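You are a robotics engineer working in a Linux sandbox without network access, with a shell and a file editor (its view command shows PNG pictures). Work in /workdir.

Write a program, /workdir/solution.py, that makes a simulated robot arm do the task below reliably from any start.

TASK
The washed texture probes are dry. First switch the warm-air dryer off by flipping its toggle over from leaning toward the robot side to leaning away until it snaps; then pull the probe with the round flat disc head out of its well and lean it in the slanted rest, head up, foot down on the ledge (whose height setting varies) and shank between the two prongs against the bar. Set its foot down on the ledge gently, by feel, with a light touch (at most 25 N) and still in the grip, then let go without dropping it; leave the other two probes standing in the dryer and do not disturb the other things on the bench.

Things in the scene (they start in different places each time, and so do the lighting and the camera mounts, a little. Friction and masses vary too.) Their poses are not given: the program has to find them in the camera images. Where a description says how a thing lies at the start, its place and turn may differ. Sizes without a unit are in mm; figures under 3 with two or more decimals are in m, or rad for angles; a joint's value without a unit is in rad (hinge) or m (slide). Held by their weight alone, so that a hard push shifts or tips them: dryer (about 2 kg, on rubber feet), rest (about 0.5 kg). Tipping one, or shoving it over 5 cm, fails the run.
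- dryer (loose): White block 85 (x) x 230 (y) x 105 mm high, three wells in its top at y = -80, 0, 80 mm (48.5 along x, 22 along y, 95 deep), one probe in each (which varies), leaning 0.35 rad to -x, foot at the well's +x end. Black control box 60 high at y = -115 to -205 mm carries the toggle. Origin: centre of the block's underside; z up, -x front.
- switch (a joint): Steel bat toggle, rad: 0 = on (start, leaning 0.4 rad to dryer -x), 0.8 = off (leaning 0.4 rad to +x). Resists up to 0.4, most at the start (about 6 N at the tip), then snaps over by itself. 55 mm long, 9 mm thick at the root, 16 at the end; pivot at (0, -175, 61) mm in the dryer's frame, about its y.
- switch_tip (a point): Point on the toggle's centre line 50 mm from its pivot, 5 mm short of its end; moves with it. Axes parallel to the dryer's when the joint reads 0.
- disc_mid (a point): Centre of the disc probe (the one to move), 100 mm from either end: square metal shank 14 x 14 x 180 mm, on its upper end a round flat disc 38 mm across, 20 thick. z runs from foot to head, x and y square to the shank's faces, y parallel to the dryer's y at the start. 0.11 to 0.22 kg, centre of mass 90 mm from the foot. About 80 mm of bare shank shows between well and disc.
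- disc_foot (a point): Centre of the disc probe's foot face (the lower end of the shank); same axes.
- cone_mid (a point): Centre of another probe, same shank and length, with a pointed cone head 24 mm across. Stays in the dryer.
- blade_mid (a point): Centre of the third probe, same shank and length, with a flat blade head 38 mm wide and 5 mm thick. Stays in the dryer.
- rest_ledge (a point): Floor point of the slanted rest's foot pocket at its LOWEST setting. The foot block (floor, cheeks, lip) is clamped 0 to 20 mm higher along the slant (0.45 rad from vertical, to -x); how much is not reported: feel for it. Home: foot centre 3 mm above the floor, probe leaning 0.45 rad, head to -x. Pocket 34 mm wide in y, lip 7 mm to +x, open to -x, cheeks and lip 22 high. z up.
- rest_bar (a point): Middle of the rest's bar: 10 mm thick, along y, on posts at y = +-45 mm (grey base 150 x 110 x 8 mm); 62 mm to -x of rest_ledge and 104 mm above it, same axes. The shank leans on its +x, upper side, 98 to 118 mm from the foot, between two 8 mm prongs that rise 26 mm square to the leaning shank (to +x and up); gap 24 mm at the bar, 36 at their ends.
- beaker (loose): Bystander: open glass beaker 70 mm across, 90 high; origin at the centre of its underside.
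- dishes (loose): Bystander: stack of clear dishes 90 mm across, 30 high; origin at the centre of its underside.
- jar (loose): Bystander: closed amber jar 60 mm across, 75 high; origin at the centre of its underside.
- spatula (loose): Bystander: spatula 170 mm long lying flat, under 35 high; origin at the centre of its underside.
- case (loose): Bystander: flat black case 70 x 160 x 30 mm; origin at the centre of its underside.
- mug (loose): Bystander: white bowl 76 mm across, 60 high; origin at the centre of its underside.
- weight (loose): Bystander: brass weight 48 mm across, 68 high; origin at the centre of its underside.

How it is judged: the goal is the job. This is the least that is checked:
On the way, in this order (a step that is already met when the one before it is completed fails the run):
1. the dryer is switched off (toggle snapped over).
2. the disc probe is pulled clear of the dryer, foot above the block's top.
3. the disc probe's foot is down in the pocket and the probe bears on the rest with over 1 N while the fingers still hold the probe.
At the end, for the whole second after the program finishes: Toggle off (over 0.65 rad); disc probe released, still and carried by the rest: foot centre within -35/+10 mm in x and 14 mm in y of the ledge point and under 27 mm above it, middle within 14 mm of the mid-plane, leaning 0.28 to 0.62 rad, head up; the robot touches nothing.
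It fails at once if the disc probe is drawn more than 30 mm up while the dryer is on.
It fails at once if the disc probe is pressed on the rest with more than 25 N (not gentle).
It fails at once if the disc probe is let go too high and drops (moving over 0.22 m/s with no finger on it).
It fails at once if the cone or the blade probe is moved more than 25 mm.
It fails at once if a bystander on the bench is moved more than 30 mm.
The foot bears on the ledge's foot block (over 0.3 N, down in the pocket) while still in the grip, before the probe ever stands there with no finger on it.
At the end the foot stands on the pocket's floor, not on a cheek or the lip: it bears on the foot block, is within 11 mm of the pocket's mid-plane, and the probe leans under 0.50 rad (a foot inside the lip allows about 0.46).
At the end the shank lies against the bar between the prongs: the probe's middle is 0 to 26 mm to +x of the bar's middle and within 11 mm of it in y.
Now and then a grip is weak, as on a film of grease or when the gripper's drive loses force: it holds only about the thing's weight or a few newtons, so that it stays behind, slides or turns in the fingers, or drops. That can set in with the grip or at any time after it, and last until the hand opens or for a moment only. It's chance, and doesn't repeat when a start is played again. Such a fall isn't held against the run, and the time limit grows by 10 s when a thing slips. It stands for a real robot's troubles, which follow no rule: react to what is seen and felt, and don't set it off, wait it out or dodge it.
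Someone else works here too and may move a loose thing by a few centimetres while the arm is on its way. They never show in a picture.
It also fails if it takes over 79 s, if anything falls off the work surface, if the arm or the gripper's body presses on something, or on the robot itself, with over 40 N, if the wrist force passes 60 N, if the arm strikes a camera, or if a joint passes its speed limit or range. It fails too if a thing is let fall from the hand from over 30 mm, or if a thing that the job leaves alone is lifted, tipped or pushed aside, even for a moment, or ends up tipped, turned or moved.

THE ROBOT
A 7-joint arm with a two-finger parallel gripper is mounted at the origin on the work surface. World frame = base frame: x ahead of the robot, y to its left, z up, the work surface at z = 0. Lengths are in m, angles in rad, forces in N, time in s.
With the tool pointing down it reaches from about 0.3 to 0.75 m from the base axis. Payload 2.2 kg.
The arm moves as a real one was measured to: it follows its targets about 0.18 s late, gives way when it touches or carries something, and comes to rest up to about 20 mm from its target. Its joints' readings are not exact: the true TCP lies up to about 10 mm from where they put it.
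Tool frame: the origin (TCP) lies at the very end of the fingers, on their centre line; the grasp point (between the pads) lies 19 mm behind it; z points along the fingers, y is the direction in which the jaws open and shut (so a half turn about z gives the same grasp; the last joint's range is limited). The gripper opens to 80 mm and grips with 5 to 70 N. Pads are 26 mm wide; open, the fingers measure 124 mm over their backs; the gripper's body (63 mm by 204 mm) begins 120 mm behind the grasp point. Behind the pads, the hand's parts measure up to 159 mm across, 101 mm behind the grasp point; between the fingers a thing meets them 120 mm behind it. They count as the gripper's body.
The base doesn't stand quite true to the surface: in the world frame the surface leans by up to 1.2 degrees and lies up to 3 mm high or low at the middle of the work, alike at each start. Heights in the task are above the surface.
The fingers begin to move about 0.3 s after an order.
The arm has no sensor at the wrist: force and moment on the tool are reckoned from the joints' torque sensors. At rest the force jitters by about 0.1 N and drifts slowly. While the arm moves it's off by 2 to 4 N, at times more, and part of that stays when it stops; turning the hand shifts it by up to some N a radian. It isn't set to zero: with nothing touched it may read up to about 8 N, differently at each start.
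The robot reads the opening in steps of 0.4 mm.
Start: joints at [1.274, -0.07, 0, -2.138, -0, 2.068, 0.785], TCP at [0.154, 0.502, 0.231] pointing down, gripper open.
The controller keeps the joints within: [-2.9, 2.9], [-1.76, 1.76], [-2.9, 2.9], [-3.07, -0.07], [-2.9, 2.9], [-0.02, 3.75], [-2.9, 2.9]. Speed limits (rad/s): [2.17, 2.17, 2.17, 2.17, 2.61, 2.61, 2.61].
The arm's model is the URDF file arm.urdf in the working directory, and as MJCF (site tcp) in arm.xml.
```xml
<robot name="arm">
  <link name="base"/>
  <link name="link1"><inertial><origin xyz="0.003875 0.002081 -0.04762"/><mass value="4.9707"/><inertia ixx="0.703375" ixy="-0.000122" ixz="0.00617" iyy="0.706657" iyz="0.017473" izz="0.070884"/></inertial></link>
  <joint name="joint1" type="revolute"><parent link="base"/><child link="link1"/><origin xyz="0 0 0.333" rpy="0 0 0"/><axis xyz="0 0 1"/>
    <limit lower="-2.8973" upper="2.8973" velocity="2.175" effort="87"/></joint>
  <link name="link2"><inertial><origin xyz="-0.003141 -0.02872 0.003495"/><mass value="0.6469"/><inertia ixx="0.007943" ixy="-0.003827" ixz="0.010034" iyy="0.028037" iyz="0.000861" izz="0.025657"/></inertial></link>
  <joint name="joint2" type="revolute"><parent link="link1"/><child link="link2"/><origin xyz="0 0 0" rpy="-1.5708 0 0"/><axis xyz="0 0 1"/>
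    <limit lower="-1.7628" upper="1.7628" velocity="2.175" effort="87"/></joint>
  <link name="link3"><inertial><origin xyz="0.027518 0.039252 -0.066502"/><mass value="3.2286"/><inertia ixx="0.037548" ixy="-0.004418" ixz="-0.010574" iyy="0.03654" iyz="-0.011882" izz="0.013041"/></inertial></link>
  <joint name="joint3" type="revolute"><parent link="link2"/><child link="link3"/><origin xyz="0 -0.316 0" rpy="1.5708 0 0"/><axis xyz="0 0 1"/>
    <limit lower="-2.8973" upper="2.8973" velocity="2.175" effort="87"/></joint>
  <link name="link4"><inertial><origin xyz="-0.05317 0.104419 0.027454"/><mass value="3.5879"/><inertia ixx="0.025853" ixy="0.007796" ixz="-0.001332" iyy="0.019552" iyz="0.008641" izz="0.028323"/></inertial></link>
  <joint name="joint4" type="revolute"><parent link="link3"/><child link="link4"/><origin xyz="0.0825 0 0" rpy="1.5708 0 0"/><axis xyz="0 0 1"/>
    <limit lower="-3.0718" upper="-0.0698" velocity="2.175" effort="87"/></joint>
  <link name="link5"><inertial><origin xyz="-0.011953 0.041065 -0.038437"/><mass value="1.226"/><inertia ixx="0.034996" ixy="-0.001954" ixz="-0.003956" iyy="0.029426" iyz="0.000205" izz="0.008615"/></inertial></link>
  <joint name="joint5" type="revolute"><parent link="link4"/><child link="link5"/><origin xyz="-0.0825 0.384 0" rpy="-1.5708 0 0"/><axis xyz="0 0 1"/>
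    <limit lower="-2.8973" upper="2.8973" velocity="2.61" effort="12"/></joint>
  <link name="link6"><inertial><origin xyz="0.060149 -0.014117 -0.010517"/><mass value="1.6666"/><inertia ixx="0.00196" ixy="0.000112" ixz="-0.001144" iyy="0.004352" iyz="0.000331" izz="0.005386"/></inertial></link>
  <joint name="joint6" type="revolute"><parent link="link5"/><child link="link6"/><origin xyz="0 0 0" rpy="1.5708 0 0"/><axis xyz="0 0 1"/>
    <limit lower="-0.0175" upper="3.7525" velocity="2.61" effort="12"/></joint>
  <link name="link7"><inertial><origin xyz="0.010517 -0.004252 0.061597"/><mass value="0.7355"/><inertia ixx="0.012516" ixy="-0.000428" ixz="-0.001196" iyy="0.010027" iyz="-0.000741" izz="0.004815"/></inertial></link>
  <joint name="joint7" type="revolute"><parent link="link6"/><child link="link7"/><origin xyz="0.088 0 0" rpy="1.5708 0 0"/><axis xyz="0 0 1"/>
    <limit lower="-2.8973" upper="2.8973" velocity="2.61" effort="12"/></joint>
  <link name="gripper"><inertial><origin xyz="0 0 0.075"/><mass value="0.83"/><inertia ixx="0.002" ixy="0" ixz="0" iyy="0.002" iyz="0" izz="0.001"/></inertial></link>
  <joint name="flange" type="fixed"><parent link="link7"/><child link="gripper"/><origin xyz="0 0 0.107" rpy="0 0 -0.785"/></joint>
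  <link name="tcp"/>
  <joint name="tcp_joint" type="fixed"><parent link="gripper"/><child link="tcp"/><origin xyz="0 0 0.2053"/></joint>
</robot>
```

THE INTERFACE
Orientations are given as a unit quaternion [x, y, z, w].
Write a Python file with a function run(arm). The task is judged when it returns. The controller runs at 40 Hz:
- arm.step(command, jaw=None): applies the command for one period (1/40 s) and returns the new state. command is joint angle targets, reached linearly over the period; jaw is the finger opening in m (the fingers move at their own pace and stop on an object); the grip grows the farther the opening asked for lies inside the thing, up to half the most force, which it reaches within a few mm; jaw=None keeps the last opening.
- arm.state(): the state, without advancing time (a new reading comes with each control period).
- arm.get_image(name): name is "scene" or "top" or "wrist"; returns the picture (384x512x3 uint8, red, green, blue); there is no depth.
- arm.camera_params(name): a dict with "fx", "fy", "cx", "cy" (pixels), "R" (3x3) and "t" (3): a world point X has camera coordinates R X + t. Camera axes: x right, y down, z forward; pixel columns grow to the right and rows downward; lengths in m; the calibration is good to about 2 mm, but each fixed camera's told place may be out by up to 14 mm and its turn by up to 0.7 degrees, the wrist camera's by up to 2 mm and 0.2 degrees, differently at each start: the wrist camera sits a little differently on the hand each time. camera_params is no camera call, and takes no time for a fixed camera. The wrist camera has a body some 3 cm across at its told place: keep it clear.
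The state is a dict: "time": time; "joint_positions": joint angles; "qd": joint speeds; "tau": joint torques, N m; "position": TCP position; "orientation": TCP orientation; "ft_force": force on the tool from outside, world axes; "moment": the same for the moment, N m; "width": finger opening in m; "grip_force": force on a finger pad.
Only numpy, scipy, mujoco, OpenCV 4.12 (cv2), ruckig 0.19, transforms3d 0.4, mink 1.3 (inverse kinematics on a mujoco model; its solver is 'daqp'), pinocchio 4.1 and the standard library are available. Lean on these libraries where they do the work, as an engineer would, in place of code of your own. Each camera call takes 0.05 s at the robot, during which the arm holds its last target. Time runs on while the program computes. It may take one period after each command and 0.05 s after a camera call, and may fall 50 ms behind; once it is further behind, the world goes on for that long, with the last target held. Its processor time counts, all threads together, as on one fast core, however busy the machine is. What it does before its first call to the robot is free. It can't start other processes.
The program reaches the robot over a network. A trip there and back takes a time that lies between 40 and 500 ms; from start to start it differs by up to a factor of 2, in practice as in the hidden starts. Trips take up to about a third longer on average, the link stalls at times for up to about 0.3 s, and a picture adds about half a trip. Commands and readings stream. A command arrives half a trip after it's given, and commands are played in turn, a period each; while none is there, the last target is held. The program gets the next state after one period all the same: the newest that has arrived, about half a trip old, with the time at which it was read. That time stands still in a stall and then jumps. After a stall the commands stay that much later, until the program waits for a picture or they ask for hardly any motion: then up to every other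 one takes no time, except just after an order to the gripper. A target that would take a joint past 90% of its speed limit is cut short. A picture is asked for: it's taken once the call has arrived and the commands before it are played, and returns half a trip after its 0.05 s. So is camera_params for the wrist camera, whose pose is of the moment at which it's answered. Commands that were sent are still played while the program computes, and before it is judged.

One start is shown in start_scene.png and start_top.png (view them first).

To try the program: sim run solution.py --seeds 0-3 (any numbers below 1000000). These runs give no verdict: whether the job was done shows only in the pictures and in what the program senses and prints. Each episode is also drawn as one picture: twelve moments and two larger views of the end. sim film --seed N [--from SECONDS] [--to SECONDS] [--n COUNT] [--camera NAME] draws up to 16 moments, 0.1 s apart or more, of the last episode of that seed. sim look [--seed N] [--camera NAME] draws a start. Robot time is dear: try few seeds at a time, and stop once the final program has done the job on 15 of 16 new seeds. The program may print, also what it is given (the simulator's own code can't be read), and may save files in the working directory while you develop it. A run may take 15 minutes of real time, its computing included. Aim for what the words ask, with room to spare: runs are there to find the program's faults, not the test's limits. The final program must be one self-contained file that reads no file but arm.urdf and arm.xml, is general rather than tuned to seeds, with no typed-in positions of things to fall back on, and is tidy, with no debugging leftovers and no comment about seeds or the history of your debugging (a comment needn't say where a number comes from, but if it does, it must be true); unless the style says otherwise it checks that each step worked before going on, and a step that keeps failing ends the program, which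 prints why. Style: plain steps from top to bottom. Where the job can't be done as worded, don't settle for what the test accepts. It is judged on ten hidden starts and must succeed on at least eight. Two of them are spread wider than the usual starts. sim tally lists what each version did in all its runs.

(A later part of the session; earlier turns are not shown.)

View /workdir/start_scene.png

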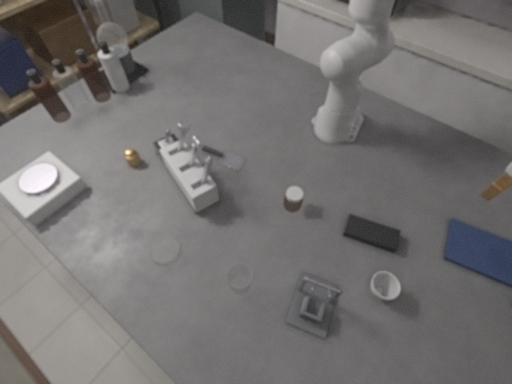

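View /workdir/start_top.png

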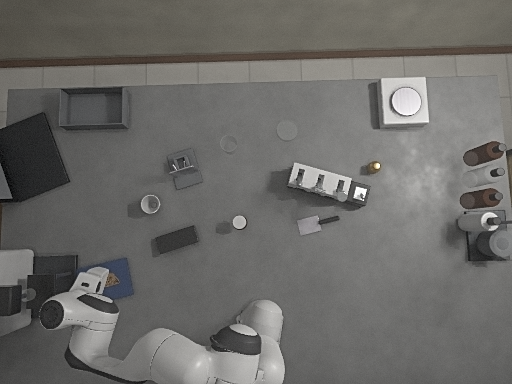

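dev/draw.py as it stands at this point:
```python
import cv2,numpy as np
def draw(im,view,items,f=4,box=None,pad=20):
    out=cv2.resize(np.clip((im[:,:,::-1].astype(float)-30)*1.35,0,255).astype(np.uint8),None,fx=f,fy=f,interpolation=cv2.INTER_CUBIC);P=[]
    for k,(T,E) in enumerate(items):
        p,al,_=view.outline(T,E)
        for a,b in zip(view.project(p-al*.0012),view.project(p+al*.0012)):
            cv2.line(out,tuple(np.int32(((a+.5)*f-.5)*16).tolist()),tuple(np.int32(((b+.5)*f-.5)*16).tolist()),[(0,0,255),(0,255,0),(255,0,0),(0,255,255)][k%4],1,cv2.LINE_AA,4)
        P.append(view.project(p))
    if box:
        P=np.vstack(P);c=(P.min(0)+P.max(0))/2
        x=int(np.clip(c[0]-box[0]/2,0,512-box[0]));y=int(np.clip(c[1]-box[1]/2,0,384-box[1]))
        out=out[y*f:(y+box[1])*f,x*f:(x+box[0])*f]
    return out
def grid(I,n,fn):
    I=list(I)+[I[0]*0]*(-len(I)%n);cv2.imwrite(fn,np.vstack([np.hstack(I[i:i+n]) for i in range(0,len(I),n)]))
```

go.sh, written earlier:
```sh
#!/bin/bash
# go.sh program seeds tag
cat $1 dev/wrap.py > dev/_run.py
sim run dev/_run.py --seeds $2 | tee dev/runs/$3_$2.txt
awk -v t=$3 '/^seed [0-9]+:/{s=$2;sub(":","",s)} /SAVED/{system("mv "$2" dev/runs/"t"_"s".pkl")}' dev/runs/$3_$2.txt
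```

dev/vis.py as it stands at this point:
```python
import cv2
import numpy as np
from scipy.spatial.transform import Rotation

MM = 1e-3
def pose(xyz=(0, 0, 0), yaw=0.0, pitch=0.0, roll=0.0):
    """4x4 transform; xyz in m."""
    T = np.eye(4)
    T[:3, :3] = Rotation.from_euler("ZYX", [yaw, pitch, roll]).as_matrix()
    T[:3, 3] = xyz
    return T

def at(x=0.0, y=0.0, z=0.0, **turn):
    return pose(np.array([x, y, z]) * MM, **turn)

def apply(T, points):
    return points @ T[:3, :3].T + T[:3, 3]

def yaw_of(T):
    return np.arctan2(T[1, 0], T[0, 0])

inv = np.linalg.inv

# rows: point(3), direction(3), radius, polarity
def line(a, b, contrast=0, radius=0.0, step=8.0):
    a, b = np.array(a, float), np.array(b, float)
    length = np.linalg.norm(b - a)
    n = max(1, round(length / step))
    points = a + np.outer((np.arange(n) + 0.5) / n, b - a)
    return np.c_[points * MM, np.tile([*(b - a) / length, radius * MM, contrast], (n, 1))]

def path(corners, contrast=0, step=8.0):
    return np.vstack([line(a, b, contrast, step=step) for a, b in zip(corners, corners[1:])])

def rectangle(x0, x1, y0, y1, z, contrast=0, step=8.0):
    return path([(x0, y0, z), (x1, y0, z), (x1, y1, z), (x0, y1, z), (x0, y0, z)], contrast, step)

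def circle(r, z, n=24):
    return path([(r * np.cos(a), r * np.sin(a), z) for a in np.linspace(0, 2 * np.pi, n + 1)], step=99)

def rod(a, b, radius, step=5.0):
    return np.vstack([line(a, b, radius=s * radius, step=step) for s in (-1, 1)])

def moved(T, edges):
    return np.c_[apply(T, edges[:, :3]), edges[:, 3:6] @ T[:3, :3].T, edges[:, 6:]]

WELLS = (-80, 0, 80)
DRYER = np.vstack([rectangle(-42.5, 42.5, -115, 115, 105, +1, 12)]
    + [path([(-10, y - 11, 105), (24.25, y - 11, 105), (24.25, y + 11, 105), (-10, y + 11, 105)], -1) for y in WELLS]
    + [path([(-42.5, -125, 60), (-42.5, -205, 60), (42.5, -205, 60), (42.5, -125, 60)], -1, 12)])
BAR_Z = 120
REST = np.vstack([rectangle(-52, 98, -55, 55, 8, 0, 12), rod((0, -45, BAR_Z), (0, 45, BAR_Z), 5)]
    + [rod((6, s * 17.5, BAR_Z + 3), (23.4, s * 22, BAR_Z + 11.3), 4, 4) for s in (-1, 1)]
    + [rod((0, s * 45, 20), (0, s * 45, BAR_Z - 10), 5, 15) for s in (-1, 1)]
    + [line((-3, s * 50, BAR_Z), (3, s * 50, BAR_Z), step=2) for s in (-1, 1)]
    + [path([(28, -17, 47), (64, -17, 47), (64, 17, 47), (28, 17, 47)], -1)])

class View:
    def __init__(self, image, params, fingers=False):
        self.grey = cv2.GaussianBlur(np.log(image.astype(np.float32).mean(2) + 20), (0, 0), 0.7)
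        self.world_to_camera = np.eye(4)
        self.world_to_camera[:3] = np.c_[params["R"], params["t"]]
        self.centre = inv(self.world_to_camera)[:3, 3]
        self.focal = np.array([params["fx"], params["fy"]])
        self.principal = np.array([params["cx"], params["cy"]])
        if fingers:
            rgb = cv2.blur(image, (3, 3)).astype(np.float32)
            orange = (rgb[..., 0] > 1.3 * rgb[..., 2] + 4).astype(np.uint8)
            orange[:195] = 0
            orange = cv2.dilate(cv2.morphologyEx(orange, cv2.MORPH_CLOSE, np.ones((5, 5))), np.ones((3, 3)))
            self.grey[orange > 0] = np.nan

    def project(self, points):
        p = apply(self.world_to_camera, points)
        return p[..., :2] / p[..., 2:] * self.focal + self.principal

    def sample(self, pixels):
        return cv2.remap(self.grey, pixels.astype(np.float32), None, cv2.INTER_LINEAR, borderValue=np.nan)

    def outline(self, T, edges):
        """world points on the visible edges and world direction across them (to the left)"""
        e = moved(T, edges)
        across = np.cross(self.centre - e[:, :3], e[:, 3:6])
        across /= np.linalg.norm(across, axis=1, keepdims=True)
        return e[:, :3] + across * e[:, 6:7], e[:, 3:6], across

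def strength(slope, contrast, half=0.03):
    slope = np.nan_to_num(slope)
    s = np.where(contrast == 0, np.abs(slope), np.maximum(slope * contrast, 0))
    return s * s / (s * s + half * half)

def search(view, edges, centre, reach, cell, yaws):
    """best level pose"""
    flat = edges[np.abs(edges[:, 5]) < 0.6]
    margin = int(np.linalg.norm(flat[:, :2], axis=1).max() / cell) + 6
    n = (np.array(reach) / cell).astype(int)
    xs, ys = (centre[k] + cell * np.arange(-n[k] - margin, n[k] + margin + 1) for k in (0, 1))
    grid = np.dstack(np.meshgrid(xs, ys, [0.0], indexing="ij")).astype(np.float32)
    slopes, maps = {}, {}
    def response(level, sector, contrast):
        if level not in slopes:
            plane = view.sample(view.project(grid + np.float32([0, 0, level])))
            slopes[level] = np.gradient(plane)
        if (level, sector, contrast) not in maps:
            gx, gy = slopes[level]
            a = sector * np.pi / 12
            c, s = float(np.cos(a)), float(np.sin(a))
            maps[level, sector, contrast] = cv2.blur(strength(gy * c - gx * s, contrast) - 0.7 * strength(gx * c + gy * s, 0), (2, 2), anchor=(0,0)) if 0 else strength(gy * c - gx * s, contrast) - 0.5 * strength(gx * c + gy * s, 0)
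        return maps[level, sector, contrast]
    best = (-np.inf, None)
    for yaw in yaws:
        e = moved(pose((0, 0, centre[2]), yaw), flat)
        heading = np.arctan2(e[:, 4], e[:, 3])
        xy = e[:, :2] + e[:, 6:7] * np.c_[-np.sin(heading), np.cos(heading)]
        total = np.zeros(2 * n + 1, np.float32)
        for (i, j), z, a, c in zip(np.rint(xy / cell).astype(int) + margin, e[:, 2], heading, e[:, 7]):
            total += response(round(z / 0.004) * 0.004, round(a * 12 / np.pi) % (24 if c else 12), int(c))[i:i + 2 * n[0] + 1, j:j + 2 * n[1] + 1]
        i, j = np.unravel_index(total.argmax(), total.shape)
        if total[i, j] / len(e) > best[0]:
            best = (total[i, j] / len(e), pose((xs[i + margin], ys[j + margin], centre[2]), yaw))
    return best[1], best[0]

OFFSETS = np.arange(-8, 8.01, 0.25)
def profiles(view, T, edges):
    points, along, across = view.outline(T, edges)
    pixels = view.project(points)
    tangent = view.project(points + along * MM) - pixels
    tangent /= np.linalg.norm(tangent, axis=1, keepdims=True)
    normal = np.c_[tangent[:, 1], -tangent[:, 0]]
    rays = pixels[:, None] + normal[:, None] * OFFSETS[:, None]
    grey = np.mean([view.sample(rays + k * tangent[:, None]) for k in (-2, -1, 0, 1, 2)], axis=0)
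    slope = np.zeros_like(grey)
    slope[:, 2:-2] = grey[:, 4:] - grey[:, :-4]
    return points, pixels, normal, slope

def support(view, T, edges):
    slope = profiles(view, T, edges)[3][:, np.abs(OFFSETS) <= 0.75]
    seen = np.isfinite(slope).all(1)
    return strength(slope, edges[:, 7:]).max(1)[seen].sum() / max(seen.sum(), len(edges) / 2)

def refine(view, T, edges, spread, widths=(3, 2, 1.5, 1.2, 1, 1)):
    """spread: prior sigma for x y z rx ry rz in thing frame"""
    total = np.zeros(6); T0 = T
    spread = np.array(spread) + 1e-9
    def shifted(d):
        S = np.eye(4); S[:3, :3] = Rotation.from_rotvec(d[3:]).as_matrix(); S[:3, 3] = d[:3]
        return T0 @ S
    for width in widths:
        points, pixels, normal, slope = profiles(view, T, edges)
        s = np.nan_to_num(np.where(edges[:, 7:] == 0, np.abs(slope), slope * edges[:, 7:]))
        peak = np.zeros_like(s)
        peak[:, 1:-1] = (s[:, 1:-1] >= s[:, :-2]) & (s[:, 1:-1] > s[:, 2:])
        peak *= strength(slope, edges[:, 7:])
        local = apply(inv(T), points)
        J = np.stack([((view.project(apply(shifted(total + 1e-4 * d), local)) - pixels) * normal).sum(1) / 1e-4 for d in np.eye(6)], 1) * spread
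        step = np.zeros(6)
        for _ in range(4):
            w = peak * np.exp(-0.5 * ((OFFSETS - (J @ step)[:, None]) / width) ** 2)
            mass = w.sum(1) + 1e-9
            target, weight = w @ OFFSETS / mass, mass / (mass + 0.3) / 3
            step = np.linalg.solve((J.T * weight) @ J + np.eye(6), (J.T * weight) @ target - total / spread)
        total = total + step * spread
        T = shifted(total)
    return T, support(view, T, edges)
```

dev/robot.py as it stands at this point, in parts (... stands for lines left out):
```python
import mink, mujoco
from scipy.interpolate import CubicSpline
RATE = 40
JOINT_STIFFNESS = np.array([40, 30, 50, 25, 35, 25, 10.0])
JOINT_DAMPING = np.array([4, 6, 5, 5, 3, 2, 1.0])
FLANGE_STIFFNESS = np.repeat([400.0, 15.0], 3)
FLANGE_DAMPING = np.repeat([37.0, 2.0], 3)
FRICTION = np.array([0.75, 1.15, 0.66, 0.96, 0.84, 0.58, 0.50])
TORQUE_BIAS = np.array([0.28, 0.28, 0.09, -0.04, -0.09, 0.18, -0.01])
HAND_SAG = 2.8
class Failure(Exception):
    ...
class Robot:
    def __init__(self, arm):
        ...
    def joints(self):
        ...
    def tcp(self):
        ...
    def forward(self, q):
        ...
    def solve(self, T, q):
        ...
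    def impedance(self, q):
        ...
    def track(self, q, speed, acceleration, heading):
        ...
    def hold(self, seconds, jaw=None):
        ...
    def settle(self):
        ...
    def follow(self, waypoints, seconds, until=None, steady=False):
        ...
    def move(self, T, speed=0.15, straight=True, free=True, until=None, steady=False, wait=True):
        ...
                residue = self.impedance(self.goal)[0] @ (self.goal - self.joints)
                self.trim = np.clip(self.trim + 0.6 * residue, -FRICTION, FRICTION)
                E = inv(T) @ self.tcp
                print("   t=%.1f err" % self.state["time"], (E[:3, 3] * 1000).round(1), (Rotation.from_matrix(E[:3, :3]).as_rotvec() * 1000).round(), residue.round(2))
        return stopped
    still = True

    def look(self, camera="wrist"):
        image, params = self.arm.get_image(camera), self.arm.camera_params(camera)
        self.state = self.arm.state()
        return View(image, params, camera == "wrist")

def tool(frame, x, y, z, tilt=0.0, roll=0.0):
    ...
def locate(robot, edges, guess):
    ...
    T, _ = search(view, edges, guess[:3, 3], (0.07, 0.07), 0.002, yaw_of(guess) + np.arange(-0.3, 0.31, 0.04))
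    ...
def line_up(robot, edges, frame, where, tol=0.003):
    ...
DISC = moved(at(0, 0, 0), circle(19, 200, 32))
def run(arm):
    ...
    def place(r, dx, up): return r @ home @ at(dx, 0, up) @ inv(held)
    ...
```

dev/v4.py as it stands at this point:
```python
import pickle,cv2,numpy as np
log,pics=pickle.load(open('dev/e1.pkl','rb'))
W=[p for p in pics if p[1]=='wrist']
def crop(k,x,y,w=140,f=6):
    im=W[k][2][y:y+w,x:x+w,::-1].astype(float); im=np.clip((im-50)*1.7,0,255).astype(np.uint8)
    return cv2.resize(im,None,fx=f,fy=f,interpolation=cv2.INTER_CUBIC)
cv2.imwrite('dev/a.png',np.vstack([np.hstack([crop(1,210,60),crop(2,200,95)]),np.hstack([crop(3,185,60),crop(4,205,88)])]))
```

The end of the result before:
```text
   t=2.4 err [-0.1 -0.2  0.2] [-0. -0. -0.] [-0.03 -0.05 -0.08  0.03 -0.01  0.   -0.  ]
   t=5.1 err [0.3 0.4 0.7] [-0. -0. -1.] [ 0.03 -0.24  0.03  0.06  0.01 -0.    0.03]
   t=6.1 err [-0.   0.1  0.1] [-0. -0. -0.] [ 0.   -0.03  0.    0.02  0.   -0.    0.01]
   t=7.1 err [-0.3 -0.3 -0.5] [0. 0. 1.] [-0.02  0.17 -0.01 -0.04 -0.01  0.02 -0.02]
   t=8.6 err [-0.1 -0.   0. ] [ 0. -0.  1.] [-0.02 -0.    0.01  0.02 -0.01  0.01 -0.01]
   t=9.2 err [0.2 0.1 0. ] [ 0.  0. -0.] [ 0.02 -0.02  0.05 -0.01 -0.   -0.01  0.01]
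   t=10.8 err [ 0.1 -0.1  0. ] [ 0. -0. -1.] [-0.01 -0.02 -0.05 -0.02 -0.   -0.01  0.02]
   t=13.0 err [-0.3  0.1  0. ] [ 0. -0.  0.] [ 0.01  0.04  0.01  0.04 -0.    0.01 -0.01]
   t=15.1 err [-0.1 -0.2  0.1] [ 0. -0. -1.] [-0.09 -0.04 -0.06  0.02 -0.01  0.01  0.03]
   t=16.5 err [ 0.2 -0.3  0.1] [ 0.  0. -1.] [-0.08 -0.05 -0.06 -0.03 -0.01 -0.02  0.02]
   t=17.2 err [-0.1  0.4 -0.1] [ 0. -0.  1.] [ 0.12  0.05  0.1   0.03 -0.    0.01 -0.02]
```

```bash
cd /workdir; python3 - <<'EOF'
v=open('dev/vis.py').read()
a=v.index('BAR_Z = 120');b=v.index('class View')
v=v[:a]+'''BAR_Z = 120
SLANT = 0.45
def ledge(setting):
    return at(62 - setting * np.sin(SLANT), 0, BAR_Z - 104 + setting * np.cos(SLANT))

def pocket_edges(setting):
    inner = path([(-30, -17, 22), (7, -17, 22), (7, 17, 22), (-30, 17, 22)], -1, 5)
    outer = path([(-30, -25, 22), (15, -25, 22), (15, 25, 22), (-30, 25, 22)], +1, 8)
    return moved(ledge(setting), np.vstack([inner, outer]))

STAND = np.vstack([rectangle(-52, 98, -55, 55, 8, +1, 12), rectangle(-55, 101, -58, 58, 4, -1, 12), rod((0, -45, BAR_Z), (0, 45, BAR_Z), 5)]
    + [rod((6, s * 17.5, BAR_Z + 3), (23.4, s * 22, BAR_Z + 11.3), 4, 4) for s in (-1, 1)]
    + [rod((0, s * 45, 20), (0, s * 45, BAR_Z - 10), 5, 15) for s in (-1, 1)])
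REST = np.vstack([STAND, pocket_edges(10)])
DISC = circle(19, 10, 32)
PROBE = np.vstack([DISC, path([(7, -7, -35), (7, -7, -190), (7, 7, -190), (7, 7, -35)], 0, 6)])

'''+v[b:]
v=v.replace("line(a, b, radius=s * radius, step=step)","line(a, b, s, s * radius, step)")
v=v.replace('''    def project(self''','''    def hide(self, points):
        cv2.fillConvexPoly(self.grey, cv2.convexHull(np.rint(self.project(points)).astype(np.int32)), np.nan)

    def project(self''')
v+='''
def box(T, xs, ys, zs):
    return apply(T, np.array([(x, y, z) for x in xs for y in ys for z in zs]) * MM)
'''
open('dev/vis.py','w').write(v)
s=open('dev/robot.py').read()
s=s[:s.index('def tool(')]
s=s.replace('''    def look(self''','''    @property
    def force(self):
        return np.array(self.state["ft_force"])

    @property
    def lag(self):
        return (self.forward(self.goal) - self.tcp)[:3, 3]

    def feel(self, T, speed, force):
        direction = (T - self.forward(self.goal))[:3, 3]
        direction /= np.linalg.norm(direction)
        slack = self.lag
        for _ in range(4):
            zero = self.force
            stopped = self.move(T, speed, free=False, steady=True, until=lambda: (zero - self.force) @ direction > force)
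            print("   feel", stopped, (zero - self.force) @ direction, (self.lag - slack) @ direction * 1000)
            if (self.lag - slack) @ direction > 0.002:
                return True
            if not stopped:
                break
        return False

    def look(self''')
open('dev/robot.py','w').write(s)
EOF
cat > dev/task.py <<'EOF'
def tool(frame, x, y, z, tilt=0.0, roll=0.0):
    return frame @ at(x, y, z, pitch=-tilt, roll=np.pi + roll)

def locate(robot, edges, guess, held=None):
    view = robot.look()
    if held is not None:
        P, q = refine(view, robot.tcp @ held, PROBE, [.001, .001, .001, .003, .01, 0]); E = inv(robot.tcp @ held) @ P
        print("   held", (E[:3, 3] * 1000).round(1), Rotation.from_matrix(E[:3, :3]).as_euler("xyz").round(3), round(q, 2))
        view.hide(box(robot.tcp @ held, (-8, 8), (-9, 9), (-192, 0)))
        view.hide(apply(robot.tcp @ held, np.vstack([circle(21, z)[:, :3] for z in (-11, 11)])))
    T, _ = search(view, edges, guess[:3, 3], (0.06, 0.06), 0.002, yaw_of(guess) + np.arange(-0.2, 0.21, 0.04))
    T, quality = refine(view, T, edges, [.01, .01, .004, .006, .006, .03])
    print("   seen", (T[:3, 3] * 1000).round(1), Rotation.from_matrix(T[:3, :3]).as_euler("xyz").round(3), round(quality, 2))
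    return T, view

def line_up(robot, edges, frame, where, tol=0.003, held=None):
    for _ in range(3):
        frame, view = locate(robot, edges, frame, held)
        if np.linalg.norm((where(frame) - robot.tcp)[:3, 3]) < tol: break
        robot.move(where(frame))
    return frame, view

def seat(well): return at(17.7, well, 12.4, pitch=-0.356) @ at(z=190)
def grasp(probe, back=0): return probe @ at(pitch=0.3, roll=np.pi) @ at(z=22 - back)

def run(arm):
    robot = Robot(arm)
    view = robot.look("top")
    dryer, _ = search(view, DRYER, (.55, 0, 0), (.28, .5), .004, np.arange(-1.4, 1.41, .06))
    view.hide(box(dryer, (-50, 50), (-215, 125), (0, 105)))
    rest, _ = search(view, REST, (.55, 0, 0), (.28, .5), .004, np.arange(-1.2, 1.21, .08))
    print(dryer[:2, 3], rest[:2, 3])
    robot.hold(0, 0.004)
    robot.move(tool(rest, -20, 0, 240, 0.0), 0.5, straight=False)
    rest, view = locate(robot, REST, rest)
    robot.move(tool(rest, -30, 0, 260, 0.35), 0.2)
    rest, view = locate(robot, REST, rest)
    robot.move(tool(dryer, -110, -20, 265, 0.35), 0.4, straight=False)
    dryer, view = locate(robot, DRYER, dryer)
    probes = [refine(view, dryer @ seat(y), DISC, [.002, .003, .001, 0, 0, 0]) for y in WELLS]
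    print([round(p[1], 2) for p in probes])
    well = WELLS[np.argmax([p[1] for p in probes])]
    robot.move(tool(dryer, -55, -190, 245, 0.12, 0.25), 0.25, wait=False)
    robot.move(tool(dryer, -50, -180, 135, 0.12, 0.25), 0.2)
    dryer, view = line_up(robot, DRYER, dryer, lambda d: tool(d, -50, -180, 135, 0.12, 0.25), 0.01)
    robot.move(tool(dryer, -46, -170, 82, 0.12, 0.25))
    dryer, view = locate(robot, DRYER, dryer)
    robot.move(tool(dryer, 12, -170, 82, 0.12, 0.25), 0.025, free=False, steady=True, until=lambda: (inv(dryer) @ robot.tcp)[0, 3] > -0.011)
    robot.move(tool(dryer, -50, -180, 135, 0.12, 0.25))
    dryer, view = locate(robot, DRYER, dryer)
    robot.move(tool(dryer, -55, -190, 250, 0.12, 0.2), 0.25, wait=False)
    robot.hold(0, 0.056)
    robot.move(grasp(dryer @ seat(well), 75), 0.25)
    dryer, view = line_up(robot, DRYER, dryer, lambda d: grasp(d @ seat(well), 75), 0.006)
    probe, q = refine(view, dryer @ seat(well), DISC, [.002, .003, .001, 0, 0, 0]); print("disc", (inv(dryer @ seat(well)) @ probe)[:3, 3] * 1000, q)
    robot.move(grasp(probe), 0.08)
    dryer, view = locate(robot, DRYER, dryer)
    robot.hold(0.8, 0.02)
    print("grip", robot.state["width"], robot.state["grip_force"])
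    dryer, view = locate(robot, DRYER, dryer)
    held = inv(robot.tcp) @ dryer @ seat(well); print((held[:3, 3] * 1000).round(1), Rotation.from_matrix(held[:3, :3]).as_euler("xyz").round(3))
    held = pose((held[0, 3], 0, held[2, 3]), roll=np.pi) @ at(pitch=np.arctan2(held[0, 2], -held[2, 2]))
    robot.load = 1.6
    out = dryer[:3, :3] @ [-np.sin(0.3), 0, np.cos(0.3)]
    robot.move(pose(out * 0.115) @ robot.tcp, 0.1, free=False, wait=False)
    robot.move(pose((0, 0, 0.1)) @ robot.forward(robot.goal), 0.15)
    locate(robot, DRYER, dryer, held)
    setting = 10
    def place(r, up, dx=0): return r @ ledge(setting) @ at(-5 + dx, 0, 2 + up, pitch=-0.3) @ at(z=190) @ inv(held)
    robot.move(place(rest, 180, -12), 0.25, straight=False)
    rest, view = locate(robot, REST, rest, held)
    robot.move(place(rest, 125, -12))
    rest, view = locate(robot, REST, rest, held)
    scores = [support(view, rest, pocket_edges(h)) for h in range(-6, 27, 2)]; print(np.round(scores, 2))
    setting = range(-6, 27, 2)[np.argmax(scores)]; edges = np.vstack([STAND, pocket_edges(setting)]); print("setting", setting)
    robot.move(place(rest, 70, -12), 0.1)
    rest, view = locate(robot, edges, rest, held)
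    robot.move(place(rest, 28, -12), 0.08)
    rest, view = line_up(robot, edges, rest, lambda r: place(r, 28, -12), 0.003, held)
    print("touch", robot.feel(place(rest, -16, 7), 0.015, 3.5))
    rest, view = locate(robot, edges, rest, held)
    foot = inv(rest @ ledge(setting)) @ robot.tcp @ held @ at(z=-190); print("foot", foot[:3, 3] * 1000)
    shank = robot.tcp @ held @ at(-7, 0, -190)
    bar = (inv(shank) @ rest @ at(0, 0, BAR_Z))[:3, 3]
    gap = -bar[0] - 0.005; print("gap", gap)
    def pivot(g): return shank @ at(pitch=-g / bar[2]) @ inv(shank)
    start = robot.forward(robot.goal)
    robot.move(pivot(gap - 0.003) @ start, 0.03, free=False)
    print("bar", robot.feel(pivot(gap + 0.008) @ start, 0.012, 1.5))
    rest, view = locate(robot, edges, rest, held)
    print("gap", -(inv(robot.tcp @ held @ at(-7, 0, -190)) @ rest @ at(0, 0, BAR_Z))[0, 3] - 0.005)
    robot.hold(0.9, 0.06); robot.load = 0
    rest, view = locate(robot, edges, rest, held)
    robot.move(robot.tcp @ at(0, 0, -70), 0.1)
    robot.look()
    robot.move(tool(rest, 10, -130, 240, 0.0, 0.6), 0.2); robot.look()
EOF
cat dev/vis.py dev/robot.py dev/task.py > dev/v2sol.py; python3 - <<'EOF'
import sys;sys.path.insert(0,'dev')
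from v2sol import *;import pickle
from draw import *
log,pics,*_=pickle.load(open('dev/e1.pkl','rb'));I=[]
for tag,n,im,c,s in pics[3:7]:
    v=View(im,c,True);T,s0=search(v,REST,(.54,.16,0),(.06,.06),.002,np.arange(-.3,.31,.04));T,q=refine(v,T,REST,[.01,.01,.004,.006,.006,.03]);print(s0,q,T[:3,3],yaw_of(T),np.round([support(v,T,pocket_edges(h)) for h in range(-6,27,2)],2));I.append(draw(im,v,[(T,REST)],6,(140,140)))
grid(I,2,'dev/a.png')
print(inv(grasp(np.eye(4))).round(3)); h=inv(grasp(np.eye(4))); print((pose((h[0, 3], 0, h[2, 3]), roll=np.pi) @ at(pitch=np.arctan2(h[0, 2], -h[2, 2]))).round(3))
EOF
```

View /workdir/dev/a.png

```text
0.29050407 0.578757534889174 [0.53267864 0.15654565 0.00651739] -0.09120850176623727 [0.39 0.41 0.43 0.45 0.48 0.58 0.75 0.84 0.87 0.87 0.87 0.87 0.86 0.84
 0.79 0.64 0.5 ]
0.22166124 0.44081574185223704 [0.5303051  0.16638192 0.00323326] -0.08065329326580428 [0.73 0.74 0.75 0.75 0.76 0.77 0.77 0.78 0.78 0.78 0.78 0.78 0.8  0.8
 0.8  0.8  0.79]
0.2556294 0.48576575189347715 [0.53826172 0.16857405 0.01132649] -0.07770990203820755 [0.31 0.37 0.47 0.61 0.65 0.68 0.68 0.67 0.64 0.61 0.56 0.47 0.37 0.09
 0.   0.01 0.01]
0.32683536 0.6563598326519386 [0.53159404 0.15838048 0.00215745] -0.07947296231558804 [0.31 0.33 0.35 0.36 0.38 0.39 0.48 0.67 0.78 0.83 0.84 0.85 0.83 0.72
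 0.52 0.47 0.46]
[[ 0.955  0.    -0.296  0.   ]
 [ 0.    -1.     0.     0.   ]
 [-0.296 -0.    -0.955 -0.022]
 [ 0.     0.     0.     1.   ]]
[[ 0.955  0.    -0.296  0.   ]
 [-0.    -1.    -0.     0.   ]
 [-0.296  0.    -0.955 -0.022]
 [ 0.     0.     0.     1.   ]]
```

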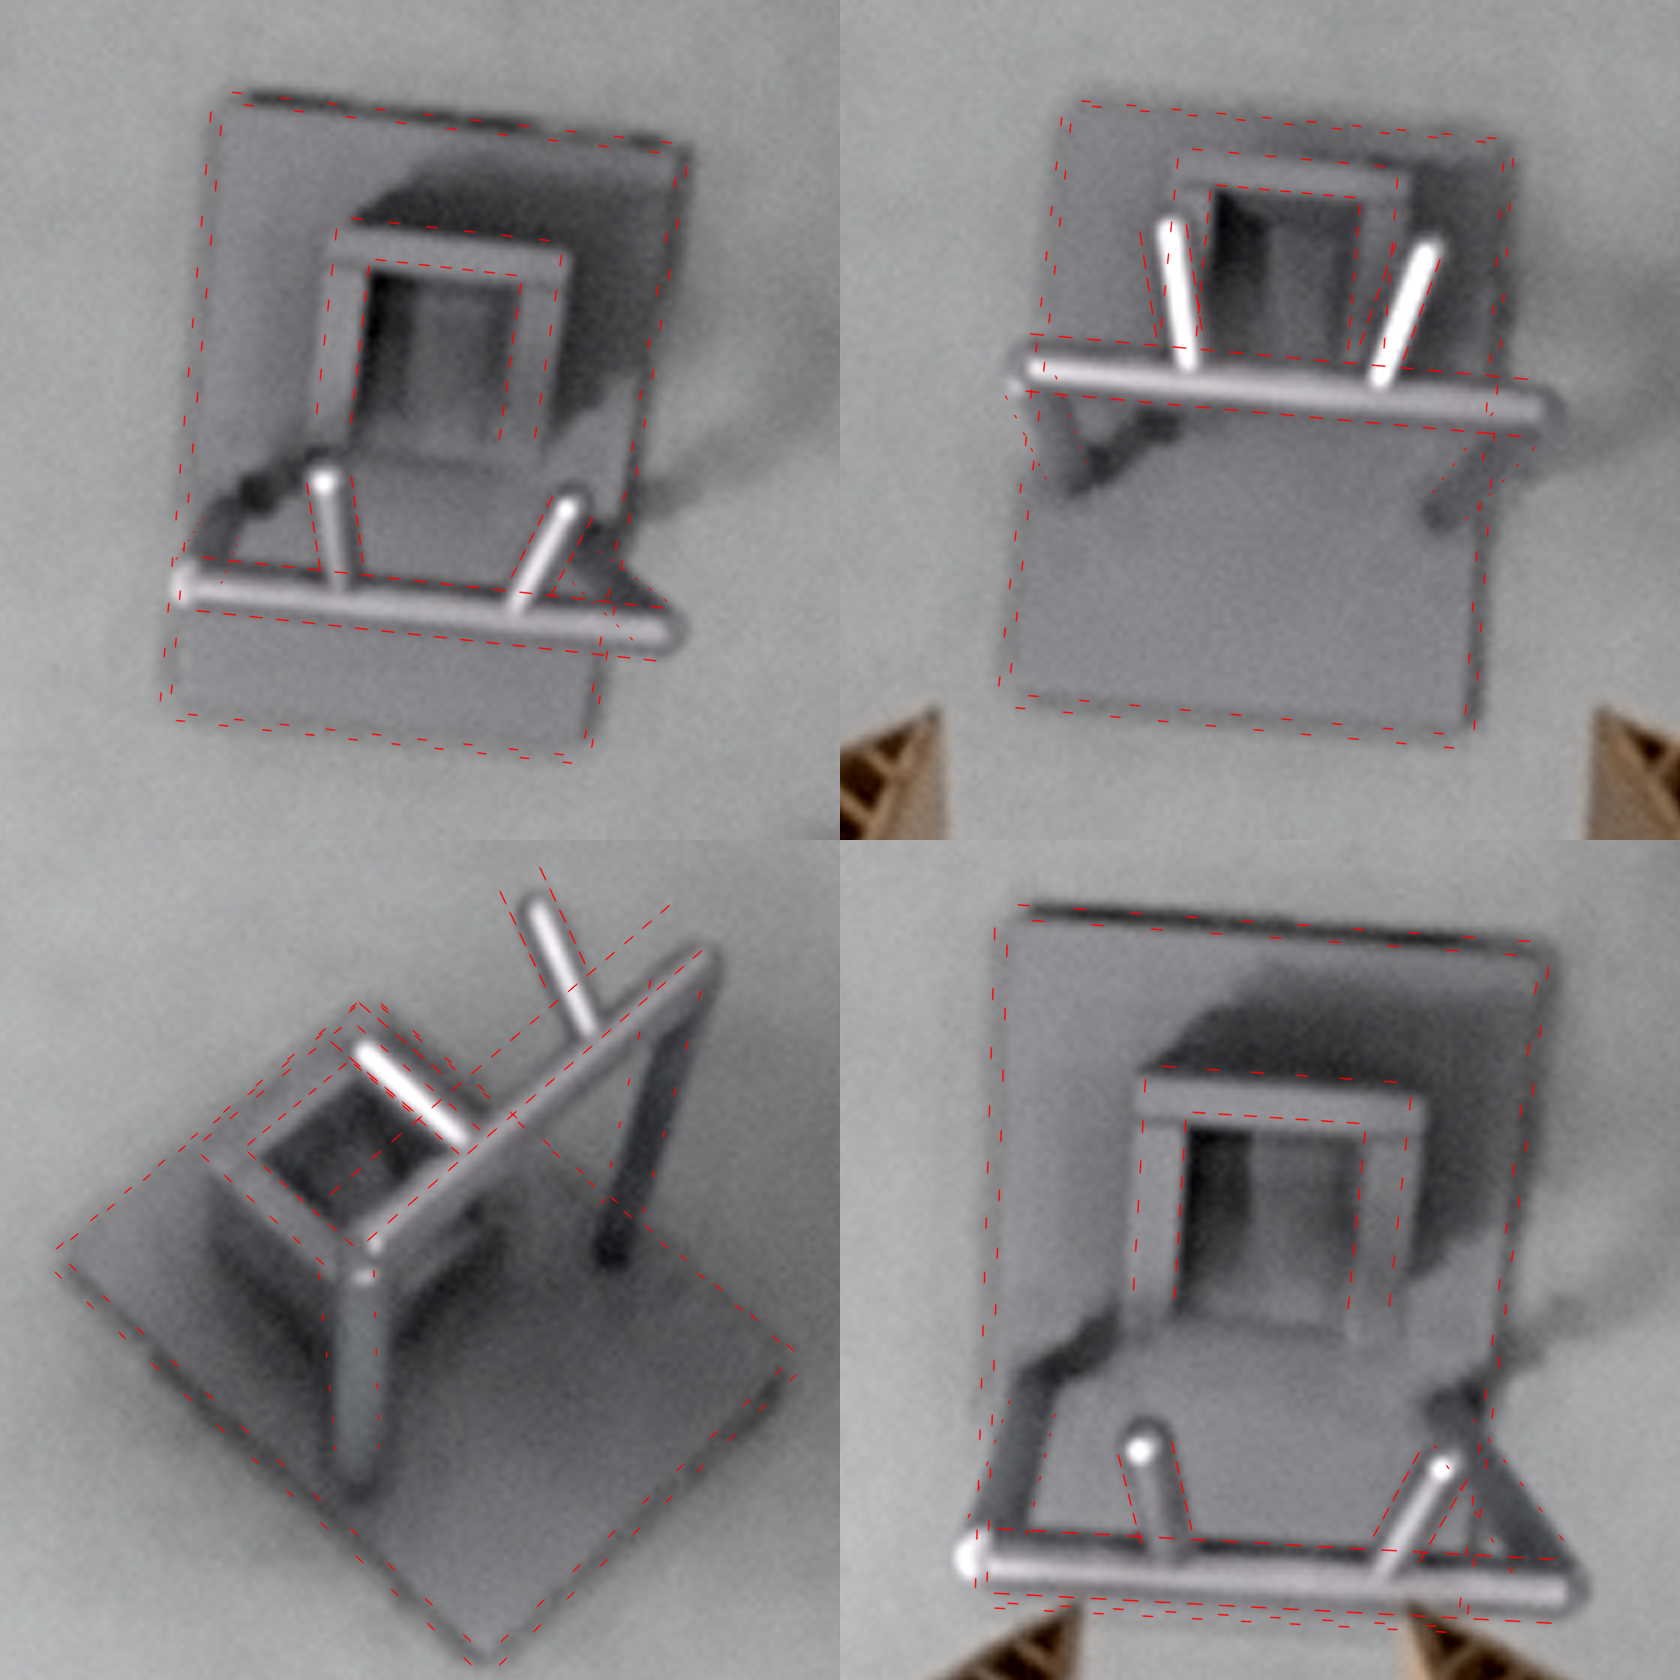

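```bash
cd /workdir; python3 - <<'EOF'
v=open('dev/vis.py').read()
v=v.replace("REST = np.vstack([STAND, pocket_edges(10)])","REST = np.vstack([STAND, pocket_edges(10)])")
v=v.replace("    flat = edges[np.abs(edges[:, 5]) < 0.6]\n","    flat = edges[np.abs(edges[:, 5]) < 0.6]\n    if edges[:, 6].any():\n        flat = flat[flat[:, 2] > 0.006]; flat[(flat[:, 6] != 0) | (flat[:, 2] < 0.01), 7] = 0\n")
open('dev/vis.py','w').write(v)
EOF
cat dev/vis.py dev/robot.py dev/task.py > dev/v2sol.py; dev/go.sh dev/v2sol.py 3-5 b
```

```text
seed 3: ran (45.98 s, 1.11 s of it while the program computed)
  peaks (forces smoothed over 0.04 s; joint_speed as a share of its limit): {'wrist_N': 8.85, 'joint_speed': 0.46}; upsets: ['rest was moved 25 mm at 1.2 s']
  printed:
    [ 0.454 -0.232] [0.498 0.356]
       t=1.8 err [ 1.4 -0.   0.6] [-1. -1.  3.] [ 0.26 -0.36  0.3  -0.1   0.01  0.03 -0.06]
       seen [489.1 377.1   9.4] [ 0.004 -0.004 -0.109] 0.65
       t=3.0 err [-1.1  0.1 -0.5] [-1.  1.  0.] [-0.31  0.11 -0.3   0.1   0.07  0.04 -0.03]
       seen [487.3 382.6  11.9] [ 0.004 -0.004 -0.11 ] 0.54
       t=6.3 err [-0.3 -0.2 -1.5] [-1.  6. -1.] [ 0.18  0.55  0.18 -0.03 -0.15 -0.08  0.07]
       seen [ 445.5 -230.5   -2.6] [ 0.004  0.001 -0.033] 0.85
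    [np.float64(0.52), np.float64(0.49), np.float64(0.67)]
       t=9.5 err [ 0.3 -0.5  0.1] [ 1.  1. -1.] [-0.11  0.05 -0.06  0.06 -0.08  0.    0.03]
       seen [ 444.5 -229.9   -6.2] [ 0.005  0.    -0.024] 0.86
       t=10.8 err [ 0.1 -0.3 -0. ] [ 0.  0. -0.] [-0.07  0.04 -0.04  0.03 -0.03  0.    0.01]
       seen [ 446.  -228.3   -6. ] [ 0.005  0.001 -0.027] 0.84
       t=14.6 err [-0.1 -0.3 -0.5] [0. 0. 0.] [ 0.05  0.17  0.   -0.02 -0.02  0.01  0.  ]
       seen [ 444.7 -229.7   -6.3] [ 0.005  0.    -0.024] 0.86
       t=17.6 err [0.5 0.  0. ] [-3. -0.  1.] [ 0.01 -0.03 -0.38 -0.05  0.06 -0.05 -0.05]
       seen [ 4.496e+02 -2.334e+02 -3.000e-01] [ 0.003 -0.    -0.025] 0.86
       t=18.6 err [-0.   0.3 -0.1] [0. 1. 0.] [ 0.04  0.04  0.12 -0.02  0.01 -0.02 -0.  ]
       seen [ 449.6 -233.4    0.9] [ 0.004  0.    -0.025] 0.87
    disc [ 0.75839684  0.49097135 -0.4114542 ] 0.8146922895821708
       t=20.4 err [0.2 0.3 0.1] [-0.  0.  0.] [ 0.01 -0.04  0.09 -0.04  0.02 -0.02 -0.  ]
       seen [ 450.9 -230.4    1.6] [-0.001 -0.    -0.021] 0.83
    grip 0.034848 35.00000596046448
       seen [ 451.  -230.4    1.6] [-0.001 -0.    -0.022] 0.84
    [ -0.   -3.5 -22.5] [ 3.136  0.3   -0.004]
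       t=24.7 err [-0.5 -0.   0. ] [ 1. -1. -1.] [ 0.01 -0.    0.1   0.03 -0.    0.07  0.02]
       held [ 0.3  0.5 -0.9] [0.003 0.004 0.   ] 0.87
       seen [ 446.7 -239.1    2.7] [ 0.002 -0.    -0.036] 0.9
       t=27.9 err [-0.1 -0.5  1. ] [-3. -1. -1.] [-0.14 -0.45 -0.29  0.15  0.06  0.07  0.  ]
       held [ 0.3  0.5 -0.9] [0.002 0.002 0.   ] 0.65
       seen [493.1 374.2  13.8] [ 0.002 -0.003 -0.122] 0.62
       t=29.2 err [ 1.1 -0.2  1. ] [-2. -0.  1.] [ 0.04 -0.5   0.24  0.08  0.05  0.01 -0.01]
       held [ 0.4  0.6 -0.8] [0.003 0.    0.   ] 0.64
       seen [491.8 374.9  14.2] [ 0.002 -0.002 -0.107] 0.65
    [0.5  0.58 0.67 0.74 0.81 0.85 0.86 0.87 0.87 0.87 0.84 0.8  0.62 0.55
     0.54 0.54 0.55]
    setting 10
       t=30.7 err [ 0.1  0.1 -0.1] [-0.  0.  0.] [-0.    0.03  0.08 -0.02  0.    0.   -0.01]
       held [ 0.5  0.7 -0.6] [ 0.003 -0.001 -0.   ] 0.65
       seen [490.8 376.6  14.1] [ 0.003 -0.003 -0.107] 0.61
       t=32.1 err [ 0.1  0.3 -0.2] [-0.  0. -1.] [ 0.    0.06  0.07 -0.03  0.03  0.01  0.01]
       held [ 0.2  0.7 -0.6] [0.003 0.006 0.   ] 0.68
       seen [489.5 377.5  13.7] [ 0.003 -0.001 -0.095] 0.6
       feel False 3.750214487696377 2.445628224315863
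    touch True
       held [ 0.2  0.7 -0.3] [0.002 0.006 0.   ] 0.78
       seen [488.5 378.1  11.6] [ 0.004  0.001 -0.088] 0.63
    foot [ 0.86838375 -0.57545592 -4.82181827]
    gap 0.01412968661040528
       feel False 0.3493686783579557 2.556602085220344
    bar True
       held [ 0.6  0.5 -0.5] [0.003 0.003 0.   ] 0.84
       seen [486.  382.2  13.6] [ 0.007 -0.004 -0.1  ] 0.56
    gap -0.0025436059096875267
       held [ 0.6  0.7 -0.8] [0.005 0.009 0.   ] 0.85
       seen [485.8 381.4  13.7] [ 0.005 -0.003 -0.081] 0.55
       t=42.1 err [ 0.   0.1 -0.6] [ 0.  0. -0.] [ 0.01  0.17 -0.03 -0.09  0.   -0.    0.  ]
       t=44.4 err [-0.1 -0.6 -0.5] [ 1.  2. -3.] [-0.01  0.25 -0.08 -0.08 -0.05 -0.04  0.07]
    SAVED dev/runs/479515.pkl
seed 4: ran (41.9 s, 0.72 s of it while the program computed)
  peaks (forces smoothed over 0.04 s; joint_speed as a share of its limit): {'wrist_N': 9.44, 'joint_speed': 0.5}
  printed:
    [ 0.686 -0.016] [0.538 0.296]
       t=1.9 err [1.4 0.5 0.3] [-0. -0.  1.] [ 0.22 -0.27  0.27 -0.16  0.02 -0.02 -0.01]
       seen [555.5 281.9  -5.6] [-0.003  0.001  0.317] 0.54
       t=3.1 err [-0.7 -0.3 -0.5] [ 1.  1. -1.] [-0.09  0.17 -0.12  0.11 -0.01 -0.02  0.02]
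       seen [556.  287.9  -7.6] [-0.002  0.002  0.321] 0.49
       t=4.8 err [-0.2  0.2 -0.5] [-3.  1. 15.] [ 0.26  0.15 -0.13 -0.03  0.    0.01 -0.42]
       seen [702.6 -26.1   3.4] [ 0.004 -0.001 -0.216] 0.77
    [np.float64(0.96), np.float64(0.46), np.float64(0.21)]
       t=7.8 err [-0.1 -0.7 -0.1] [  1.   1. -10.] [-0.4   0.14 -0.04  0.03 -0.06 -0.02  0.27]
       seen [696.6 -26.7  -2.6] [ 0.001 -0.    -0.211] 0.81
       t=9.1 err [-0.1 -0.3 -0.1] [ 0.  0. -4.] [-0.16  0.07 -0.    0.02 -0.02 -0.01  0.1 ]
       seen [696.7 -24.3  -2. ] [ 0.002  0.001 -0.211] 0.81
       t=12.6 err [-0.4 -0.4 -0.5] [ 0. -0. -1.] [-0.06  0.19 -0.06 -0.01 -0.    0.02  0.04]
       seen [696.5 -26.2  -2.9] [ 0.001 -0.001 -0.21 ] 0.8
       t=14.9 err [ 0.2 -0.4  0.4] [-1.  0.  2.] [-0.16 -0.13 -0.08  0.03  0.02 -0.01 -0.05]
       seen [700.  -31.    1.3] [ 0.004 -0.002 -0.213] 0.89
       t=15.7 err [-0.   0.4 -0.3] [ 0.  0. -1.] [ 0.09  0.1   0.13 -0.04  0.   -0.01  0.02]
       seen [700.  -31.3   1.4] [ 0.004 -0.001 -0.215] 0.88
    disc [-0.80992861  0.59175013 -0.33544485] 0.9576198465322168
       t=17.5 err [0.2 0.1 0.1] [ 0.  0. -0.] [ 0.04 -0.05  0.04 -0.01 -0.02 -0.    0.02]
       seen [699.7 -27.8   1.3] [ 0.005 -0.002 -0.211] 0.85
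    grip 0.034848 34.999996572732925
       seen [699.8 -27.8   1.2] [ 0.005 -0.001 -0.212] 0.85
    [ -0.1  -2.4 -22.4] [-3.141e+00  3.000e-01 -2.000e-03]
       t=21.6 err [-0.7 -0.1  0.7] [ 0. -3. -1.] [-0.03 -0.21 -0.02  0.21 -0.02  0.11  0.03]
       held [-0.4  0.4 -0.2] [0.002 0.004 0.   ] 0.92
       seen [700.3 -37.2   1.9] [ 0.002 -0.    -0.221] 0.92
       t=24.0 err [ 0.4 -0.   0.7] [-1. -1. -0.] [-0.01 -0.31 -0.02  0.11  0.02  0.01 -0.  ]
       held [-0.6  0.3  0.1] [0.002 0.002 0.   ] 0.73
       seen [557.9 277.3  -8.4] [-0.004  0.001  0.311] 0.59
       t=25.2 err [0.5 0.3 0.4] [-0. -0.  1.] [ 0.12 -0.2   0.08  0.03  0.03 -0.01 -0.03]
       held [-0.6  0.3 -0.1] [ 0.001 -0.    -0.   ] 0.69
       seen [556.1 279.4  -8.1] [-0.001  0.001  0.309] 0.59
    [0.38 0.39 0.41 0.53 0.67 0.75 0.8  0.81 0.82 0.83 0.82 0.79 0.7  0.56
     0.46 0.44 0.41]
    setting 12
       t=26.6 err [0.2 0.1 0.2] [-0. -0. -0.] [ 0.03 -0.08  0.01 -0.    0.01 -0.    0.01]
       held [-0.6  0.3 -0.2] [0.001 0.001 0.   ] 0.62
       seen [555.9 281.2  -7.9] [ 0.001 -0.001  0.311] 0.54
       t=28.0 err [ 0.1  0.  -0.1] [-0.  0.  1.] [ 0.02  0.02  0.01 -0.04  0.   -0.   -0.01]
       held [-0.5  0.4 -0.2] [ 0.001 -0.001 -0.   ] 0.61
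       seen [554.5 282.9  -5.5] [-0.    -0.002  0.314] 0.56
       t=28.9 err [-0.3 -0.3 -0.3] [ 1. -0. -1.] [-0.06  0.09 -0.06 -0.01 -0.04  0.02  0.02]
       held [-0.6  0.4 -0.2] [0.001 0.001 0.   ] 0.59
       seen [554.5 282.6  -5.5] [0.002 0.001 0.311] 0.58
       feel True 4.356012048903471 8.654439195249825
    touch True
       held [-0.4  0.5 -0. ] [ 0.001 -0.007 -0.   ] 0.64
       seen [554.  283.2  -5. ] [ 0.003 -0.001  0.321] 0.54
    foot [-1.52745264 -0.91769994  4.41135848]
    gap 0.01420557880975919
       feel True 2.5520645489054274 6.045057049219469
    bar True
       held [ 0.1  0.6 -0.2] [ 0.003 -0.006 -0.   ] 0.7
       seen [ 5.532e+02  2.867e+02 -5.000e-01] [-0.002  0.     0.341] 0.5
    gap 0.0008208336213524113
       held [ 2.1  1.2 -2. ] [0.005 0.007 0.   ] 0.71
       seen [553.4 287.2   1.1] [-0.002  0.002  0.331] 0.49
       t=38.2 err [ 0.7  0.  -1.2] [-0.  2. -0.] [ 0.03  0.33 -0.03 -0.3   0.02 -0.06  0.  ]
       t=40.4 err [-0.1 -0.7 -0.4] [ 1.  1. -2.] [-0.06  0.23 -0.01 -0.06 -0.08  0.    0.05]
    SAVED dev/runs/f698ad.pkl
seed 5: ran (40.6 s, 0.62 s of it while the program computed)
  peaks (forces smoothed over 0.04 s; joint_speed as a share of its limit): {'wrist_N': 9.85, 'joint_speed': 0.51}
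  printed:
    [ 0.618 -0.036] [0.482 0.312]
       t=1.8 err [1.7 0.2 0.8] [-1. -1.  2.] [ 0.24 -0.48  0.31 -0.11  0.01 -0.   -0.03]
       seen [489.4 294.4   4. ] [-0.002 -0.     0.231] 0.62
       t=2.8 err [-1.1  0.3 -1.1] [ 0.  1. -1.] [-0.06  0.39 -0.11  0.12  0.03 -0.    0.02]
       seen [487.2 299.2   5. ] [-0.    -0.001  0.221] 0.55
       t=4.5 err [ 0.2  1.3 -0.8] [2. 2. 0.] [ 0.2   0.25  0.56 -0.09 -0.05 -0.05  0.04]
       seen [624.9 -47.5   4.3] [ 0.005  0.    -0.141] 0.86
    [np.float64(0.56), np.float64(0.75), np.float64(0.26)]
       t=7.5 err [ 0.4 -1.6  0.2] [ 1.  1. -1.] [-0.35  0.1  -0.47  0.03 -0.07 -0.01  0.01]
       seen [620.3 -48.2  -2.9] [ 0.001 -0.001 -0.138] 0.88
       t=8.7 err [ 0.1 -0.7  0. ] [ 0.  0. -0.] [-0.14  0.05 -0.17  0.03 -0.02 -0.    0.  ]
       seen [621.  -45.2  -2.7] [ 0.005  0.    -0.138] 0.89
       t=12.3 err [-0.2 -0.6 -0.4] [0. 0. 0.] [-0.04  0.17 -0.12  0.01 -0.01  0.02 -0.01]
       seen [620.3 -47.7  -3.1] [ 0.002 -0.    -0.137] 0.87
       t=14.8 err [ 0.2 -0.7  0.2] [-1.  0.  1.] [-0.16 -0.08 -0.29  0.01  0.04 -0.01 -0.05]
       seen [625.  -51.4   3.5] [ 0.005 -0.001 -0.142] 0.91
       t=15.7 err [ 0.2  0.3 -0.1] [-0.  0.  0.] [ 0.06  0.01  0.07 -0.04  0.01 -0.02  0.  ]
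       seen [624.9 -51.7   4.2] [ 0.005 -0.001 -0.143] 0.91
    disc [-0.43728566  0.87930966 -0.06609872] 0.5102986224454479
       t=17.4 err [0.2 0.2 0.1] [ 0. -0. -0.] [ 0.05 -0.06  0.07 -0.02  0.   -0.    0.01]
       seen [625.  -48.4   3.9] [ 0.008 -0.001 -0.14 ] 0.91
    grip 0.034848 35.000001043081284
       seen [624.9 -48.4   3.8] [ 0.008 -0.001 -0.139] 0.91
    [ -0.4  -1.5 -22. ] [-3.138e+00  3.000e-01 -2.000e-03]
       t=21.4 err [-0.2  0.  -0.7] [ 0.  0. -1.] [ 0.01  0.19  0.03 -0.15 -0.02  0.02  0.02]
       held [ 0.   0.2 -0.7] [0.001 0.002 0.   ] 0.86
       seen [624.9 -58.    5.1] [ 0.003 -0.    -0.15 ] 0.95
       t=23.6 err [ 0.4 -0.1  0.2] [-1. -0.  0.] [-0.02 -0.15 -0.06 -0.03  0.03  0.   -0.  ]
       held [ 0.1  0.2 -0.5] [0.001 0.001 0.   ] 0.67
       seen [492.6 289.6   5.9] [-0.002 -0.     0.22 ] 0.59
       t=24.9 err [0.6 0.1 0.3] [ 1. -0.  1.] [ 0.13 -0.17  0.13  0.01 -0.03 -0.02 -0.02]
       held [ 0.1  0.1 -0.5] [ 0.001 -0.    -0.   ] 0.69
       seen [491.6 291.4   6.8] [-0.    -0.002  0.219] 0.66
    [0.4  0.41 0.42 0.44 0.45 0.47 0.65 0.78 0.83 0.85 0.86 0.87 0.87 0.86
     0.79 0.7  0.56]
    setting 16
       t=26.2 err [0.3 0.1 0.1] [-0. -0. -0.] [ 0.03 -0.06  0.05 -0.03  0.   -0.    0.01]
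       held [ 0.2  0.1 -0.5] [0.002 0.001 0.   ] 0.63
       seen [490.8 293.3   7.6] [-0.002 -0.001  0.223] 0.66
       t=27.5 err [ 0.1  0.3 -0.2] [-0.  0. -0.] [ 0.02  0.05  0.05 -0.03  0.03  0.    0.  ]
       held [ 0.3 -0.1 -0.7] [0.002 0.003 0.   ] 0.68
       seen [489.6 294.8   8.1] [-0.001  0.002  0.223] 0.65
       feel False 1.4404221106509798 1.7246628809362938
    touch False
       held [ 0.2  0.1 -0.4] [0.002 0.002 0.   ] 0.74
       seen [489.2 295.6   6.9] [-0.003  0.001  0.228] 0.66
    foot [-1.47658101 -1.28120293  0.85023274]
    gap 0.012709580111097397
       feel True 1.7021886126177053 0.9478713855343035
       feel True 1.810124955740979 4.370274208012823
    bar True
       held [ 0.2  0.3 -0.2] [ 0.002 -0.001 -0.   ] 0.81
       seen [486.4 299.    7.8] [ 0.001 -0.     0.225] 0.59
    gap -0.0003296633819004661
       held [ 1.6  0.3 -1.5] [0.004 0.002 0.   ] 0.84
       seen [486.6 299.2   7.9] [0.001 0.001 0.229] 0.58
       t=36.9 err [-0.3  0.2  0.4] [-1. -0. -0.] [ 0.02 -0.08 -0.03  0.12  0.03  0.03 -0.  ]
       t=39.1 err [-0.3 -0.6 -0.1] [ 2.  1. -2.] [-0.07  0.14 -0.03  0.01 -0.08  0.02  0.06]
    SAVED dev/runs/739726.pkl
seed 3 drawn, picture: /workdir/pics/film_6_3.png
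seed 4 drawn, picture: /workdir/pics/film_6_4.png
seed 5 drawn, picture: /workdir/pics/film_6_5.png
3 run
```

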